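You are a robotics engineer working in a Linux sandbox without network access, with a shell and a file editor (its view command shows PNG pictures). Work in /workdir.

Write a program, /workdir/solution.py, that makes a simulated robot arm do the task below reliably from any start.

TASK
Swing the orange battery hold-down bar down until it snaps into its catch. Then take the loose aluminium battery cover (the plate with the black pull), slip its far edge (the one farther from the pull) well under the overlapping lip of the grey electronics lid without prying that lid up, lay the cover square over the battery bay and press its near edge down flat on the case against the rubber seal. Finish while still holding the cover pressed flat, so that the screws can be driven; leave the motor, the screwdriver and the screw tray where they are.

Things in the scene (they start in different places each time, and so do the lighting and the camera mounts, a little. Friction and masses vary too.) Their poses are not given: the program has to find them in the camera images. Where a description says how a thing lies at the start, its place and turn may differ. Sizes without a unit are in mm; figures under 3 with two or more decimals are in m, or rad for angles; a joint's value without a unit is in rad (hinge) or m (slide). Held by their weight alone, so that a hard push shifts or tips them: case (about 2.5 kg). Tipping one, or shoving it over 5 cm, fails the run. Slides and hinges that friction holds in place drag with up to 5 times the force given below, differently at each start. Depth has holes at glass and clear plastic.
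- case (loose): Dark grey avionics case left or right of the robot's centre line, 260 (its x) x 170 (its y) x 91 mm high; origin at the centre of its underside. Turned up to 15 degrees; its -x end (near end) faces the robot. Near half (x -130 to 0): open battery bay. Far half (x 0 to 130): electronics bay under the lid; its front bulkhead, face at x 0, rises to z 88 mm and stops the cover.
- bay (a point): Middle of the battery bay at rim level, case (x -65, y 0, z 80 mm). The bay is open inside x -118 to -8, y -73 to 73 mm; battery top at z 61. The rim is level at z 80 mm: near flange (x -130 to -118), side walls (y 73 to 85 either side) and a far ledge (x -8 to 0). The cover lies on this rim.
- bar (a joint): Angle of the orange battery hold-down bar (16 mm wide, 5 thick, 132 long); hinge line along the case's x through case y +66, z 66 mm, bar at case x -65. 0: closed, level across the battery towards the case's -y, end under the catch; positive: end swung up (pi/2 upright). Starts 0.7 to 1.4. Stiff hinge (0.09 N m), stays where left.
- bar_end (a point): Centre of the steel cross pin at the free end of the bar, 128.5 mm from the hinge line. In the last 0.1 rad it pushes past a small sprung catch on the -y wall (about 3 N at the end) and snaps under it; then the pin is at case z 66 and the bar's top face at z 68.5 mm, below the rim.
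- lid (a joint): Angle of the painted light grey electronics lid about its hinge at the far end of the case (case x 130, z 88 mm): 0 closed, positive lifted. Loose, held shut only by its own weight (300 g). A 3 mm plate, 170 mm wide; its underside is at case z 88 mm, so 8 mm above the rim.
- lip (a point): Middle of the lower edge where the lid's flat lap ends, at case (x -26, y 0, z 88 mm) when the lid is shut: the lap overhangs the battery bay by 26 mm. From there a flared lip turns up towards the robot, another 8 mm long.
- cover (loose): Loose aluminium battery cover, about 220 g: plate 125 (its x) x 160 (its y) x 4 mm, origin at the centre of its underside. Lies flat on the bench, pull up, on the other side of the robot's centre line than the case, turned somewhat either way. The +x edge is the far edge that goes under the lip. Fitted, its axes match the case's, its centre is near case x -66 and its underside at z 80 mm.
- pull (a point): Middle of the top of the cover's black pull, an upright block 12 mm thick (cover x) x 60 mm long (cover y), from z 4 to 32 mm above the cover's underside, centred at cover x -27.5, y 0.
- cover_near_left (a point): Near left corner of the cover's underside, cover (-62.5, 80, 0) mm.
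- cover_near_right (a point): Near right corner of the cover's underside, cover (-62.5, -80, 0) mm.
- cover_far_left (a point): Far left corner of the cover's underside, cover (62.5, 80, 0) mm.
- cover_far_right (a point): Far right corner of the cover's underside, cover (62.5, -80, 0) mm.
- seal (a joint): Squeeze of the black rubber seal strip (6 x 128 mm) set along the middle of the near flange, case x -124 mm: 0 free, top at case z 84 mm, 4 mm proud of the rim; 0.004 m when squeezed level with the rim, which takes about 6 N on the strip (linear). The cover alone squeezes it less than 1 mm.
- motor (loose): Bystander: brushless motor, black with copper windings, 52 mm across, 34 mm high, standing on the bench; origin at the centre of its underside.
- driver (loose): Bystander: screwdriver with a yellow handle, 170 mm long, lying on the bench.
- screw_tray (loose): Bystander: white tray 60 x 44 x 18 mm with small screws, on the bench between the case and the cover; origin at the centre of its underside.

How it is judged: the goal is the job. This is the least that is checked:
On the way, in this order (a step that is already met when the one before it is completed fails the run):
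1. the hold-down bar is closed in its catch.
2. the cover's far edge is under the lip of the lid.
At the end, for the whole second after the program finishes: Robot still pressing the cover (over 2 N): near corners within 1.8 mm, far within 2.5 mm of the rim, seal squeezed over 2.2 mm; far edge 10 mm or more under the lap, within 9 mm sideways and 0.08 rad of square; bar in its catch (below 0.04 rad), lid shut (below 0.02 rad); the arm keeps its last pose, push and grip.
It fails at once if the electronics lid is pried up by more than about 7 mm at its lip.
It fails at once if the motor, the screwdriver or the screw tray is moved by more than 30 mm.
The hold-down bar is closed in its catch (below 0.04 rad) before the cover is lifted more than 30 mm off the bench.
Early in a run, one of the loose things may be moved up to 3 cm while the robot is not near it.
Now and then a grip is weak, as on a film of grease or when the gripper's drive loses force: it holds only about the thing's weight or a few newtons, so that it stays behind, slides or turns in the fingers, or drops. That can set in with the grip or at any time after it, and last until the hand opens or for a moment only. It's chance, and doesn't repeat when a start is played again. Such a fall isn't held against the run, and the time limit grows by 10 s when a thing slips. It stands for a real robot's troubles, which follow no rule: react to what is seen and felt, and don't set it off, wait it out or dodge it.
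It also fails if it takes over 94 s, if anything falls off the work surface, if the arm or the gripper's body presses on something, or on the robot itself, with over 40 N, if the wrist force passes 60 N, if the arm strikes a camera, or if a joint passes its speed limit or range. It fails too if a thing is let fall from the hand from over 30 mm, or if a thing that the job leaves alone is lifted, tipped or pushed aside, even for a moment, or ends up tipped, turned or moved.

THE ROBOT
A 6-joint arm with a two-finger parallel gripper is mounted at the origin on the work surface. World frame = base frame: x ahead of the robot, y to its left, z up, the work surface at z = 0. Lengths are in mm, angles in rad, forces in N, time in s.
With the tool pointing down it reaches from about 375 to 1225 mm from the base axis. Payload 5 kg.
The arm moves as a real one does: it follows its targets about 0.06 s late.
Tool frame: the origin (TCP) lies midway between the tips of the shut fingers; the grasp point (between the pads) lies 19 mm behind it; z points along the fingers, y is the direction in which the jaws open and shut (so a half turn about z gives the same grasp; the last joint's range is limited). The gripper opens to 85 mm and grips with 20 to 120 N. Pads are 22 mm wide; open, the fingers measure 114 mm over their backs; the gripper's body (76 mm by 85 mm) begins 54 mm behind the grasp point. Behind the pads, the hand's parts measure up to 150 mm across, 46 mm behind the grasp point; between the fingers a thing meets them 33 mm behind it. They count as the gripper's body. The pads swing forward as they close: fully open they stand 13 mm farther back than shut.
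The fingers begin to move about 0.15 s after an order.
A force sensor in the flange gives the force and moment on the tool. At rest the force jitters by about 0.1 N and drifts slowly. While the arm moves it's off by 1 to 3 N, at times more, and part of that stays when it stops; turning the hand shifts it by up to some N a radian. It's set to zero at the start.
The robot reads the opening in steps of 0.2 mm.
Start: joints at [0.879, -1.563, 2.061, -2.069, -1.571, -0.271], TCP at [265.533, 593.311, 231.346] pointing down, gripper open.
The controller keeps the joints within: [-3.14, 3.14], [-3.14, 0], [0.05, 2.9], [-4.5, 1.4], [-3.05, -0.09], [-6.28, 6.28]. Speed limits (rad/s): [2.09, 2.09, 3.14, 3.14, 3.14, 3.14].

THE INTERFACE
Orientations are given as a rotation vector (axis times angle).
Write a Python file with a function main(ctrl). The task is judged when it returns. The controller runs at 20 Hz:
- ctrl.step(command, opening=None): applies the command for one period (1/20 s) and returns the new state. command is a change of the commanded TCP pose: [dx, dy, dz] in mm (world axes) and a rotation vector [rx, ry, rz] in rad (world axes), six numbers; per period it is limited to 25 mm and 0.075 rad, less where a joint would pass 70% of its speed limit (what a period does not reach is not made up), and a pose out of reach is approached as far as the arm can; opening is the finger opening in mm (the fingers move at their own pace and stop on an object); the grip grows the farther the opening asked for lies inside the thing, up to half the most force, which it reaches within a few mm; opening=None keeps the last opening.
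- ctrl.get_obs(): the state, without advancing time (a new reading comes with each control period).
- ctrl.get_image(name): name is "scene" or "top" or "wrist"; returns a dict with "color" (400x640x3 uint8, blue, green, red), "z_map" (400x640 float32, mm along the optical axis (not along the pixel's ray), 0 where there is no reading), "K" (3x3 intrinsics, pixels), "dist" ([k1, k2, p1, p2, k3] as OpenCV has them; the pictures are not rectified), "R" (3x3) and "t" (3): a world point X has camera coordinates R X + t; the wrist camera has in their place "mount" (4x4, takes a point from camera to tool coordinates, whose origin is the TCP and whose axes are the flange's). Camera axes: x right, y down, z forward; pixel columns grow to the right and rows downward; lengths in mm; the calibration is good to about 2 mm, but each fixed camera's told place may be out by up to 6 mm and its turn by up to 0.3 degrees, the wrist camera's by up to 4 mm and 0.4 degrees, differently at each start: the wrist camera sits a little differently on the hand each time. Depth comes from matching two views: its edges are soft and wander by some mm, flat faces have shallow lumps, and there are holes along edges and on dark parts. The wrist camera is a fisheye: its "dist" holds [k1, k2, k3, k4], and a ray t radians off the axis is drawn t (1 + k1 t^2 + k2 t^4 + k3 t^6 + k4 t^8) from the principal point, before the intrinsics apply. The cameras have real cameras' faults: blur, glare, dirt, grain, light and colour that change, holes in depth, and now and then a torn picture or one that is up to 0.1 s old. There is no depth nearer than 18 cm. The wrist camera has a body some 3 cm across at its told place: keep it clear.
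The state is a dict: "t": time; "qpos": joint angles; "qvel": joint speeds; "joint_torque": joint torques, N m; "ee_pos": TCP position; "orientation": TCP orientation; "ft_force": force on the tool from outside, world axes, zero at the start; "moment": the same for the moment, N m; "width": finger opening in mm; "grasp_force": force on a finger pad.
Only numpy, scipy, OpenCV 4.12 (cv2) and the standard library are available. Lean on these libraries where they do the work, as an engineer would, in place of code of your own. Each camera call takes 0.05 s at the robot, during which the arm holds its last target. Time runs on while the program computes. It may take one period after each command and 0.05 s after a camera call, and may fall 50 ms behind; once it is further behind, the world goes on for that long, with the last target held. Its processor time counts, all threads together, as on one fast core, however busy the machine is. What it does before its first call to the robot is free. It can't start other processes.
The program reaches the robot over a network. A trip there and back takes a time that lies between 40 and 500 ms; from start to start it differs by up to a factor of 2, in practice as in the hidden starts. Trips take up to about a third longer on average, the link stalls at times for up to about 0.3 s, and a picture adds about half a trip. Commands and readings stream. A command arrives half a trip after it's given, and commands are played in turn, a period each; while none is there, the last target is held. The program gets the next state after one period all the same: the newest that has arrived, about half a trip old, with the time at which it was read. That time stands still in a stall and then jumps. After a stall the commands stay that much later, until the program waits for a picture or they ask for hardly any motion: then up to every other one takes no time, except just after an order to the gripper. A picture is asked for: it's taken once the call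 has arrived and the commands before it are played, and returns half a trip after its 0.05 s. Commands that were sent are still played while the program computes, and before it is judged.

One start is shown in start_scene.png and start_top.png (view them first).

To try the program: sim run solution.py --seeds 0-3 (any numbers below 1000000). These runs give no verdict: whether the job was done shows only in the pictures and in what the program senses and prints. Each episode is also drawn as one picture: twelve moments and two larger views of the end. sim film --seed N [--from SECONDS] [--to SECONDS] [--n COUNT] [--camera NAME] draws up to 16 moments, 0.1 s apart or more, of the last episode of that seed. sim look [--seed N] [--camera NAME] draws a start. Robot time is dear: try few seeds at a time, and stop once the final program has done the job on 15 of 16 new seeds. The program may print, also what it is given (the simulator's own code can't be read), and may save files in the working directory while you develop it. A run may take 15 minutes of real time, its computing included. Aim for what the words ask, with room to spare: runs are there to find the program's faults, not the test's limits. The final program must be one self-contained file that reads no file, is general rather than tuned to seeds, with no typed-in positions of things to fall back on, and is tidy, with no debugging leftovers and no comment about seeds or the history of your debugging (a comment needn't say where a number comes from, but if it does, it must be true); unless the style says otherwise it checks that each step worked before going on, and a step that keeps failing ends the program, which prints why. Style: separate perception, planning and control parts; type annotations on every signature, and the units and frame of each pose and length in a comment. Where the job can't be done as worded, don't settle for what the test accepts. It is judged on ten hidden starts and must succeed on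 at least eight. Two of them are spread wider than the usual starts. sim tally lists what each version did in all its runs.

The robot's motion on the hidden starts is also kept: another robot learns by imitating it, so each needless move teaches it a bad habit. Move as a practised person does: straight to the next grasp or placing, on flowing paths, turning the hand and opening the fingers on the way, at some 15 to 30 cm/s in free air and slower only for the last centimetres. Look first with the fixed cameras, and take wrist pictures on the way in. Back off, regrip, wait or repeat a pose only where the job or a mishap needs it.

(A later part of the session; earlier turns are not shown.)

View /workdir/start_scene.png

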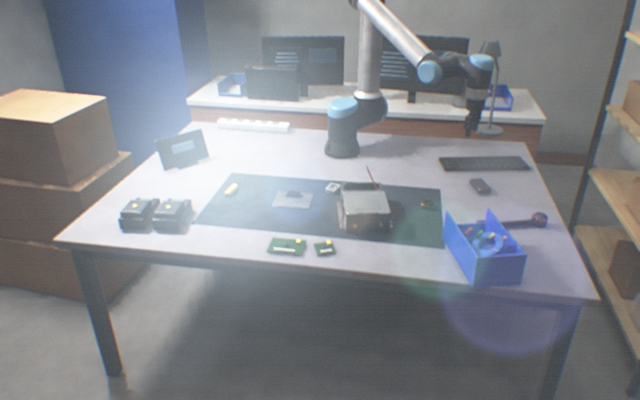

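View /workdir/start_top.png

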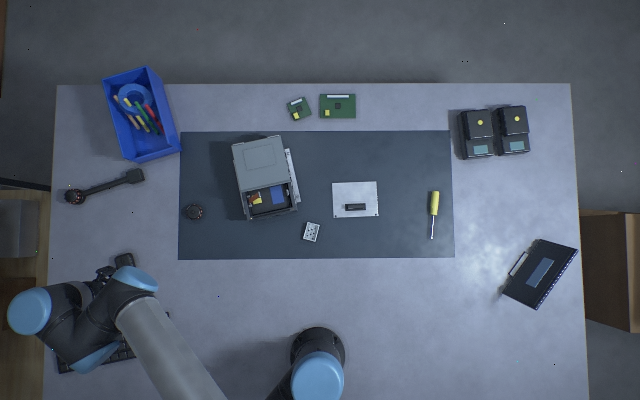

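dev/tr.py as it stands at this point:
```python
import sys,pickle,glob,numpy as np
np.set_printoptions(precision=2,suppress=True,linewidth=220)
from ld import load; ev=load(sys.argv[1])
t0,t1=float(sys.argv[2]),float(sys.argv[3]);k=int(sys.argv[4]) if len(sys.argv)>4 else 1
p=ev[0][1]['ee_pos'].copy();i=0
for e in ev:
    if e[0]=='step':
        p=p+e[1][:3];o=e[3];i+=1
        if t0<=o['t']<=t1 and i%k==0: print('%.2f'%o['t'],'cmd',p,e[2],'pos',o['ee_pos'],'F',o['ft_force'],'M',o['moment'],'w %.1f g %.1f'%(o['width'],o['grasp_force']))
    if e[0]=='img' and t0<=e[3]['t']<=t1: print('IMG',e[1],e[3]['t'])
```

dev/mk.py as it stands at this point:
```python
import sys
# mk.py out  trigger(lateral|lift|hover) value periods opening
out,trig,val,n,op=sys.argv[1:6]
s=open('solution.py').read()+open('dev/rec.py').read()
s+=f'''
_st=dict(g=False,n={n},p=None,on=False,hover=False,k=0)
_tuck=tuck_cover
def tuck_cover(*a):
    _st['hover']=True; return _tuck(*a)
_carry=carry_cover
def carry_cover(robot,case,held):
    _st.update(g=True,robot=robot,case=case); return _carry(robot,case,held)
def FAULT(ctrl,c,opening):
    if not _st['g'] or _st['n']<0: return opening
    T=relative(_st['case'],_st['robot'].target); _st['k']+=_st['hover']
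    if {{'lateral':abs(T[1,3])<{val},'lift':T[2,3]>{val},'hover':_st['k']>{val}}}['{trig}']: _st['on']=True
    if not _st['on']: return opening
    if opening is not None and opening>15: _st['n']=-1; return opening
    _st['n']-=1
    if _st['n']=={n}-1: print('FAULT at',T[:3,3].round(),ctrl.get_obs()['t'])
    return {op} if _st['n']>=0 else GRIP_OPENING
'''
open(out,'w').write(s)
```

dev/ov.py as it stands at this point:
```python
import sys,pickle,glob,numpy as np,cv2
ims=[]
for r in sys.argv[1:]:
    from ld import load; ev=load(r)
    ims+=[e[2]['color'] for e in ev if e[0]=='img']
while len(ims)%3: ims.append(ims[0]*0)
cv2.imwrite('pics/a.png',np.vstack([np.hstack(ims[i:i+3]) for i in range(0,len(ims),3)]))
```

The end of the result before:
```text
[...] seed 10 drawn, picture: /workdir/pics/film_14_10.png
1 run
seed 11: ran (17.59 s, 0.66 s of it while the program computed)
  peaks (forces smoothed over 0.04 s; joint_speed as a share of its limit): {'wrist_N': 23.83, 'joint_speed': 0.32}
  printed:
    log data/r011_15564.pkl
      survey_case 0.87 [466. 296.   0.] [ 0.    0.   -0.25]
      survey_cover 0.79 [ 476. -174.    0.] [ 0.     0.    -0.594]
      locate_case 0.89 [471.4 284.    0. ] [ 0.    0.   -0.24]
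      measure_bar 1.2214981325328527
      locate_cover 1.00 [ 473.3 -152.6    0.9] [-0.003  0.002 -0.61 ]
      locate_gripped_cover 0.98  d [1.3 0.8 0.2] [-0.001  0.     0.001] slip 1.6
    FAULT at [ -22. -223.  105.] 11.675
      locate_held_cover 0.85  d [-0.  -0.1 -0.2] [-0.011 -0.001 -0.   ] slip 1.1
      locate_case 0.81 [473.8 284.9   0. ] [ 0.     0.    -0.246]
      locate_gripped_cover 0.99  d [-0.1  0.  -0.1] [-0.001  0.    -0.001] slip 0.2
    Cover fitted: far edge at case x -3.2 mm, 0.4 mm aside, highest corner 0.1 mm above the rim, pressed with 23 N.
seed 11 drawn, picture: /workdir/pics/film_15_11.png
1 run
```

```bash
cd /workdir; python3 dev/tr.py 11 11.5 12.9 1 | sed 's/cmd \[[^]]*\]//'; python3 dev/tr.py 9 13.8 14.7 1 | sed 's/cmd \[[^]]*\]//'
```

```text
11.51  None pos [423.2  -28.74  83.23] F [-0.15  0.35 -2.42] M [ 0.   -0.    0.02] w 11.7 g 20.6
11.56  None pos [420.65 -18.96  85.25] F [-0.65 -2.32 -3.89] M [-0.26  0.03 -0.01] w 11.7 g 20.6
11.61  None pos [418.34  -9.52  87.32] F [ 0.96 -1.59 -3.21] M [-0.18 -0.05  0.01] w 11.7 g 20.6
11.68  None pos [414.64   5.09  90.43] F [ 1.22 -1.32 -3.54] M [-0.03 -0.01  0.  ] w 11.7 g 20.6
11.72  12.1 pos [411.77  16.39  92.83] F [ 1.63 -0.28 -2.71] M [-0.01 -0.02 -0.  ] w 11.7 g 20.6
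11.75  12.1 pos [410.33  22.04  94.03] F [ 2.9  -0.6  -1.64] M [-0.03 -0.02  0.  ] w 11.7 g 20.6
11.82  12.1 pos [406.49  37.11  97.22] F [ 1.78 -1.77 -1.78] M [-0.03 -0.    0.  ] w 11.7 g 20.6
11.87  12.1 pos [403.62  48.42  99.63] F [-0.36 -0.46 -1.08] M [-0.01 -0.04 -0.  ] w 11.7 g 20.6
11.92  12.1 pos [400.76  59.7  102.04] F [-0.27 -0.06 -2.14] M [-0.03 -0.03 -0.02] w 11.7 g 20.6
11.97  12.1 pos [397.89  71.   104.44] F [-0.39  0.82 -1.45] M [-0.03 -0.03  0.01] w 11.7 g 20.6
12.02  12.1 pos [395.03  82.29 106.85] F [ 1.31  0.27 -1.33] M [-0.04 -0.03 -0.  ] w 11.7 g 20.6
12.07  12.1 pos [391.68  95.46 109.65] F [ 2.01 -0.38 -1.31] M [-0.02 -0.06 -0.01] w 11.7 g 20.6
12.12  11.2 pos [388.82 106.75 112.05] F [ 1.82  0.51 -0.22] M [-0.03 -0.08 -0.02] w 12.1 g 1.5
12.17  None pos [386.43 116.18 114.04] F [-0.06  0.93 -2.06] M [-0.05 -0.1  -0.01] w 12.1 g 1.5
12.22  None pos [383.55 127.54 116.34] F [ 0.07 -0.24 -2.19] M [-0.03 -0.05  0.01] w 12.1 g 2.2
12.26  None pos [381.15 137.1  118.04] F [ 1.14 -0.84 -1.56] M [-0.04 -0.08 -0.01] w 12.1 g 1.8
12.32  None pos [377.18 152.62 120.06] F [ 1.46 -1.28 -2.65] M [-0.06 -0.07 -0.02] w 12.1 g 1.9
12.38  None pos [374.15 164.42 121.13] F [ 0.02 -0.88 -1.72] M [-0.03 -0.07 -0.01] w 12.1 g 2.0
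12.41  None pos [372.11 172.34 121.57] F [ 0.71  0.39 -1.24] M [-0.04 -0.08 -0.03] w 12.1 g 2.0
12.47  None pos [368.46 186.29 121.86] F [ 0.66 -0.48 -2.52] M [-0.04 -0.08 -0.  ] w 12.1 g 2.0
12.52  None pos [365.29 198.3  121.6 ] F [-0.67 -1.64 -1.76] M [-0.03  0.03 -0.01] w 11.7 g 20.4
12.57  None pos [362.13 210.34 120.92] F [-0.09 -1.61 -2.41] M [-0.03 -0.09  0.  ] w 11.7 g 20.5
12.62  None pos [358.37 224.37 119.58] F [ 0.29 -0.91 -2.3 ] M [-0.04 -0.09  0.  ] w 11.7 g 20.5
12.65  None pos [356.74 230.38 118.9 ] F [-0.15  0.05 -2.4 ] M [-0.03 -0.08 -0.02] w 11.7 g 20.5
12.72  None pos [351.91 248.37 116.77] F [ 0.35 -1.24 -2.8 ] M [-0.05 -0.07  0.01] w 11.7 g 20.5
12.78  None pos [348.69 260.33 115.36] F [ 0.53 -0.34 -3.28] M [-0.03 -0.09 -0.01] w 11.7 g 20.5
12.80  None pos [347.11 266.22 114.66] F [ 0.69 -0.03 -2.65] M [ 0.04 -0.05 -0.01] w 11.7 g 20.5
12.85  None pos [344.05 277.58 113.33] F [ 0.46  1.1  -2.69] M [ 0.12 -0.05 -0.01] w 11.7 g 20.5
13.92  12.0 pos [ 473.33 -115.85  108.71] F [ 0.17  1.65 -3.3 ] M [ 0.   -0.08 -0.  ] w 11.7 g 20.6
13.97  11.2 pos [ 473.32 -115.85  108.72] F [-0.04  2.14 -3.43] M [-0.01 -0.07 -0.02] w 11.7 g 20.6
14.01  None pos [ 473.32 -115.84  108.7 ] F [-0.    1.89 -3.51] M [ 0.   -0.07 -0.02] w 11.7 g 20.6
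14.06  None pos [ 473.32 -115.84  108.71] F [-0.04  1.78 -3.26] M [-0.   -0.09 -0.  ] w 11.7 g 20.6
14.07  None pos [ 473.33 -115.85  108.72] F [-0.01  1.78 -3.18] M [ 0.01 -0.08 -0.02] w 11.7 g 20.6
14.18  None pos [ 473.34 -115.85  108.64] F [-0.08  1.88 -3.25] M [-0.  -0.1 -0. ] w 11.7 g 20.6
14.22  None pos [ 473.42 -115.88  108.19] F [-0.15  1.97 -2.86] M [ 0.   -0.07 -0.02] w 11.7 g 20.6
14.26  None pos [ 473.48 -115.89  107.41] F [-0.48  2.05 -2.58] M [ 0.   -0.06 -0.03] w 11.7 g 20.6
14.30  None pos [ 473.55 -115.91  105.82] F [-0.61  2.05 -3.2 ] M [ 0.01 -0.03 -0.  ] w 12.1 g 2.1
14.37  None pos [ 473.71 -115.91  101.91] F [ 0.17  1.83 -2.48] M [-0.   -0.05 -0.03] w 11.7 g 20.6
14.43  None pos [ 474.17 -115.82   97.57] F [-0.21  1.33 -3.21] M [-0.01  0.01 -0.01] w 11.7 g 20.5
14.46  None pos [ 474.79 -115.67   95.37] F [-0.62  1.57 -3.93] M [-0.03  0.03 -0.01] w 11.7 g 20.5
14.48  None pos [ 475.49 -115.49   94.03] F [-0.62  1.97 -3.73] M [-0.    0.02  0.  ] w 11.7 g 20.5
14.53  None pos [ 477.41 -115.2    92.2 ] F [ 0.35  2.38 -3.63] M [-0.   -0.04 -0.03] w 11.7 g 20.5
14.58  None pos [ 479.73 -114.92   91.32] F [-0.11  1.48 -3.15] M [-0.02 -0.06 -0.03] w 11.7 g 20.5
14.62  None pos [ 481.82 -114.64   91.04] F [-0.17  1.67 -3.69] M [ 0.01 -0.07 -0.03] w 11.7 g 20.5
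14.69  None pos [ 485.27 -114.2    91.05] F [ 0.58  1.58 -2.92] M [ 0.04 -0.15 -0.03] w 11.7 g 20.5
```

```bash
cd /workdir; python3 dev/mk.py dev/fa.py hover 0 1 13.2; python3 dev/mk.py dev/fb.py lateral 260 1 13.2; python3 dev/mk.py dev/fc.py lateral 280 8 13.5
sim run dev/fa.py --seeds 12; sim run dev/fb.py --seeds 13;  sim run dev/fc.py --seeds 14
```

```text
seed 12: stopped at 18.05 s: the force at the wrist passed 60 N (18.05 s, 0.62 s of it while the program computed)
  peaks (forces smoothed over 0.04 s; joint_speed as a share of its limit): {'wrist_N': 66.64, 'joint_speed': 0.29}
  printed:
    log data/r012_16502.pkl
      survey_case 0.83 [ 554. -296.    0.] [ 0.    0.   -0.15]
      survey_cover 0.87 [515.  299.6   0. ] [ 0.     0.    -0.131]
      locate_case 0.82 [ 545.3 -294.1    0. ] [ 0.     0.    -0.165]
      measure_bar 0.8875499905229891
      locate_cover 1.00 [499.5 305.8   3.4] [-0.003  0.001 -0.103]
      locate_gripped_cover 0.98  d [-0.5  0.6  4.2] [ 0.001 -0.001 -0.001] slip 4.4
      locate_held_cover 0.78  d [ 0.3 -0.4 -1.1] [-0.004  0.     0.002] slip 1.5
      locate_case 0.74 [ 545.4 -293.2    0. ] [ 0.     0.    -0.166]
    FAULT at [-142.   -1.  109.] 17.3833
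seed 12 drawn, picture: /workdir/pics/film_16_12.png
1 run
seed 13: ran (29.17 s, 0.95 s of it while the program computed)
  peaks (forces smoothed over 0.04 s; joint_speed as a share of its limit): {'wrist_N': 16.25, 'joint_speed': 0.29}
  printed:
    log data/r013_17352.pkl
      survey_case 0.81 [ 530. -272.    0.] [ 0.    0.   -0.15]
      survey_cover 0.88 [645.5 116.6   0. ] [ 0.     0.    -0.464]
      locate_case 0.87 [ 526.  -266.5    0. ] [ 0.     0.    -0.123]
      measure_bar 0.836335764824082
      locate_cover 1.00 [636.9  83.3   2.9] [-0.002  0.001 -0.471]
      locate_gripped_cover 0.99  d [ 2.  -0.1  3.4] [ 0.001 -0.001 -0.003] slip 4.1
    FAULT at [-76. 254. 103.] 14.225
    Fitting the cover: the cover is not between the fingers.
      locate_cover 0.97 [399.7 -63.6   9.7] [ 0.105 -0.028 -0.178]
      locate_cover 0.00 [ 592.2 -267.9   91.8] [-0.028  0.007 -0.126]
      locate_cover 0.80 [399.7 -62.9   2.1] [ 0.001 -0.    -0.184]
      locate_fallen_cover 0.97 [399.7 -63.6   9.7] [ 0.105 -0.028 -0.178]
      locate_held_cover 0.96  d [-0.3 -0.1 -0.9] [ 0.002  0.    -0.   ] slip 1.1
      locate_held_cover 0.94  d [ 0.2 -0.1 -0.7] [ 0.002 -0.001  0.   ] slip 0.9
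      locate_case 0.78 [ 521.6 -266.6   -0. ] [ 0.     0.    -0.122]
      locate_gripped_cover 0.96  d [-0.1  0.4 -0.1] [ 0.    -0.     0.001] slip 0.5
    Cover fitted: far edge at case x -3.3 mm, 0.2 mm aside, highest corner -0.6 mm above the rim, pressed with 11 N.
seed 13 drawn, picture: /workdir/pics/film_17_13.png
1 run
seed 14: ran (56.44 s, 1.85 s of it while the program computed)
  peaks (forces smoothed over 0.04 s; joint_speed as a share of its limit): {'wrist_N': 16.82, 'joint_speed': 0.33}
  printed:
    log data/r014_18459.pkl
      survey_case 0.82 [ 562. -152.    0.] [0.  0.  0.2]
      survey_cover 0.85 [544.6 265.5   0. ] [0.    0.    0.524]
      locate_case 0.89 [ 560.6 -158.5    0. ] [0.   0.   0.19]
      measure_bar 1.2070854516781004
      locate_cover 1.00 [570.6 254.    2.1] [-0.005  0.     0.51 ]
      locate_gripped_cover 0.88  d [0.7 0.6 1.7] [-0.001  0.    -0.   ] slip 2.1
    FAULT at [-41. 275.  98.] 13.7583
    Fitting the cover: the cover is not between the fingers.
      locate_cover 1.00 [463.2  62.1  13. ] [-0.161 -0.017  0.363]
      locate_cover 0.00 [ 506.6 -129.3   87.3] [-0.019 -0.004  0.192]
      locate_cover 0.00 [527.2  -2.1  66.5] [-0.119  0.036  1.041]
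      locate_cover 0.00 [487.3  -4.   35.6] [-0.161  0.09   0.356]
      locate_cover 0.00 [462.9  62.6  -1.6] [-0.    -0.001  0.359]
      locate_fallen_cover 1.00 [463.2  62.1  13. ] [-0.161 -0.017  0.363]
      locate_held_cover 0.89  d [0.4 0.5 1.3] [-0.018 -0.001 -0.001] slip 3.0
      locate_held_cover 0.94  d [ 0.1 -0.3  0.3] [-0.003 -0.001  0.001] slip 0.6
      locate_case 0.74 [ 559.1 -157.8    0. ] [0.    0.    0.189]
      locate_gripped_cover 0.82  d [ 0.1 11.5  1.2] [-0.    -0.    -0.001] slip 11.7
    Fitting the cover: the cover is not seated (far edge at case x -3.3 mm, 11.3 mm aside, highest corner -0.6 mm above the rim, pressed with 12 N).
      locate_cover 1.00 [ 481.7 -173.5   82.1] [0.014 0.003 0.178]
      locate_cover 1.00 [ 481.6 -173.4   81.5] [0.009 0.004 0.179]
      locate_cover 1.00 [ 481.8 -173.5   82.6] [ 0.019 -0.001  0.176]
      locate_cover 0.00 [ 447.5 -160.4   -7.9] [ 0.002 -0.     0.177]
      locate_fallen_cover 1.00 [ 481.7 -173.5   82.1] [0.014 0.003 0.178]
      locate_held_cover 0.99  d [-0.2  0.6  0.6] [-0.022  0.     0.001] slip 2.5
      locate_gripped_cover 0.79  d [ 0.1 11.4  1.3] [-0.001 -0.    -0.001] slip 11.5
    Fitting the cover: the cover is not seated (far edge at case x -3.3 mm, 11.1 mm aside, highest corner -0.6 mm above the rim, pressed with 11 N).
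      locate_cover 1.00 [ 481.9 -173.5   82. ] [0.009 0.002 0.177]
      locate_cover 1.00 [ 481.9 -173.4   81.4] [0.005 0.003 0.178]
      locate_cover 1.00 [ 482.  -173.5   82.3] [ 0.013 -0.     0.176]
      locate_cover 0.00 [ 447.7 -160.4   -8.5] [ 0.001 -0.001  0.177]
      locate_fallen_cover 1.00 [ 481.9 -173.5   82. ] [0.009 0.002 0.177]
      locate_held_cover 0.99  d [-0.2  0.5  0.8] [-0.017  0.     0.001] slip 2.2
      locate_gripped_cover 0.79  d [ 0.2 11.7  1.2] [-0.    -0.    -0.001] slip 11.8
    Fitting the cover: the cover is not seated (far edge at case x -3.1 mm, 11.2 mm aside, highest corner -0.6 mm above the rim, pressed with 16 N).
      locate_cover 1.00 [ 482.7 -173.5   82.1] [0.012 0.003 0.178]
      locate_cover 1.00 [ 482.6 -173.4   81.6] [0.008 0.003 0.179]
      locate_cover 0.00 [ 491.7 -176.1  100.3] [-0.031  0.268  0.184]
      locate_cover 0.00 [ 448.4 -160.3   -8.5] [ 0.001 -0.     0.178]
      locate_fallen_cover 1.00 [ 482.7 -173.5   82.1] [0.012 0.003 0.178]
      locate_held_cover 0.98  d [-0.2  0.5  0.7] [-0.021  0.     0.001] slip 2.4
      locate_gripped_cover 0.80  d [ 0.1 11.6  1.3] [-0.    -0.    -0.001] slip 11.7
    Fitting the cover: the cover is not seated (far edge at case x -3.1 mm, 11.2 mm aside, highest corner -0.6 mm above the rim, pressed with 15 N).
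    Stopped: the cover could not be fitted.
seed 14 drawn, picture: /workdir/pics/film_18_14.png
1 run
```

```bash
cd /workdir; python3 dev/tr.py 12 17.3 18.7 1 ; sim film --seed 12 --from 17.2 --to 18.05 --n 8 --camera wrist; python3 dev/ov.py 13 14; python3 - <<'E'
import cv2
a=cv2.imread('/workdir/pics/a.png'); cv2.imwrite('/workdir/pics/a.png',a[400:2400])
E
```

View /workdir/pics/a.png

```text
17.43 cmd [ 405.6  -271.44  108.6 ] 13.2 pos [ 405.44 -271.3   108.72] F [-0.37 -0.38 -2.73] M [-0.03 -0.07  0.01] w 11.7 g 20.6
17.51 cmd [ 405.8  -271.38  107.45] 11.2 pos [ 405.44 -271.31  108.71] F [-0.22 -0.2  -2.68] M [-0.02 -0.08  0.  ] w 11.7 g 20.6
17.54 cmd [ 406.23 -271.26  105.02] None pos [ 405.42 -271.28  108.69] F [-0.2  -0.23 -2.73] M [ 0.   -0.09  0.  ] w 11.7 g 20.6
17.59 cmd [ 406.84 -271.08  101.51] None pos [ 405.43 -271.28  108.7 ] F [-0.18 -0.02 -2.76] M [-0.04 -0.1   0.01] w 11.7 g 20.6
17.66 cmd [ 407.76 -270.91   97.54] None pos [ 405.44 -271.29  108.7 ] F [-0.29 -0.1  -2.81] M [-0.02 -0.09  0.01] w 11.7 g 20.6
17.71 cmd [ 409.39 -270.95   94.59] None pos [ 405.43 -271.29  108.7 ] F [-0.17 -0.21 -2.71] M [-0.02 -0.09  0.01] w 11.7 g 20.6
17.76 cmd [ 411.56 -271.16   92.71] None pos [ 405.43 -271.29  108.7 ] F [-0.5  -0.15 -2.62] M [-0.   -0.07  0.01] w 11.7 g 20.6
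17.81 cmd [ 413.85 -271.47   91.75] None pos [ 405.47 -271.28  108.63] F [-0.48 -0.34 -2.59] M [-0.02 -0.07  0.02] w 11.7 g 20.6
17.86 cmd [ 416.29 -271.85   91.34] None pos [ 405.6  -271.27  108.17] F [-1.09 -0.38 -2.27] M [-0.02 -0.08  0.01] w 11.7 g 20.6
picture: /workdir/pics/part_1_12.png
```

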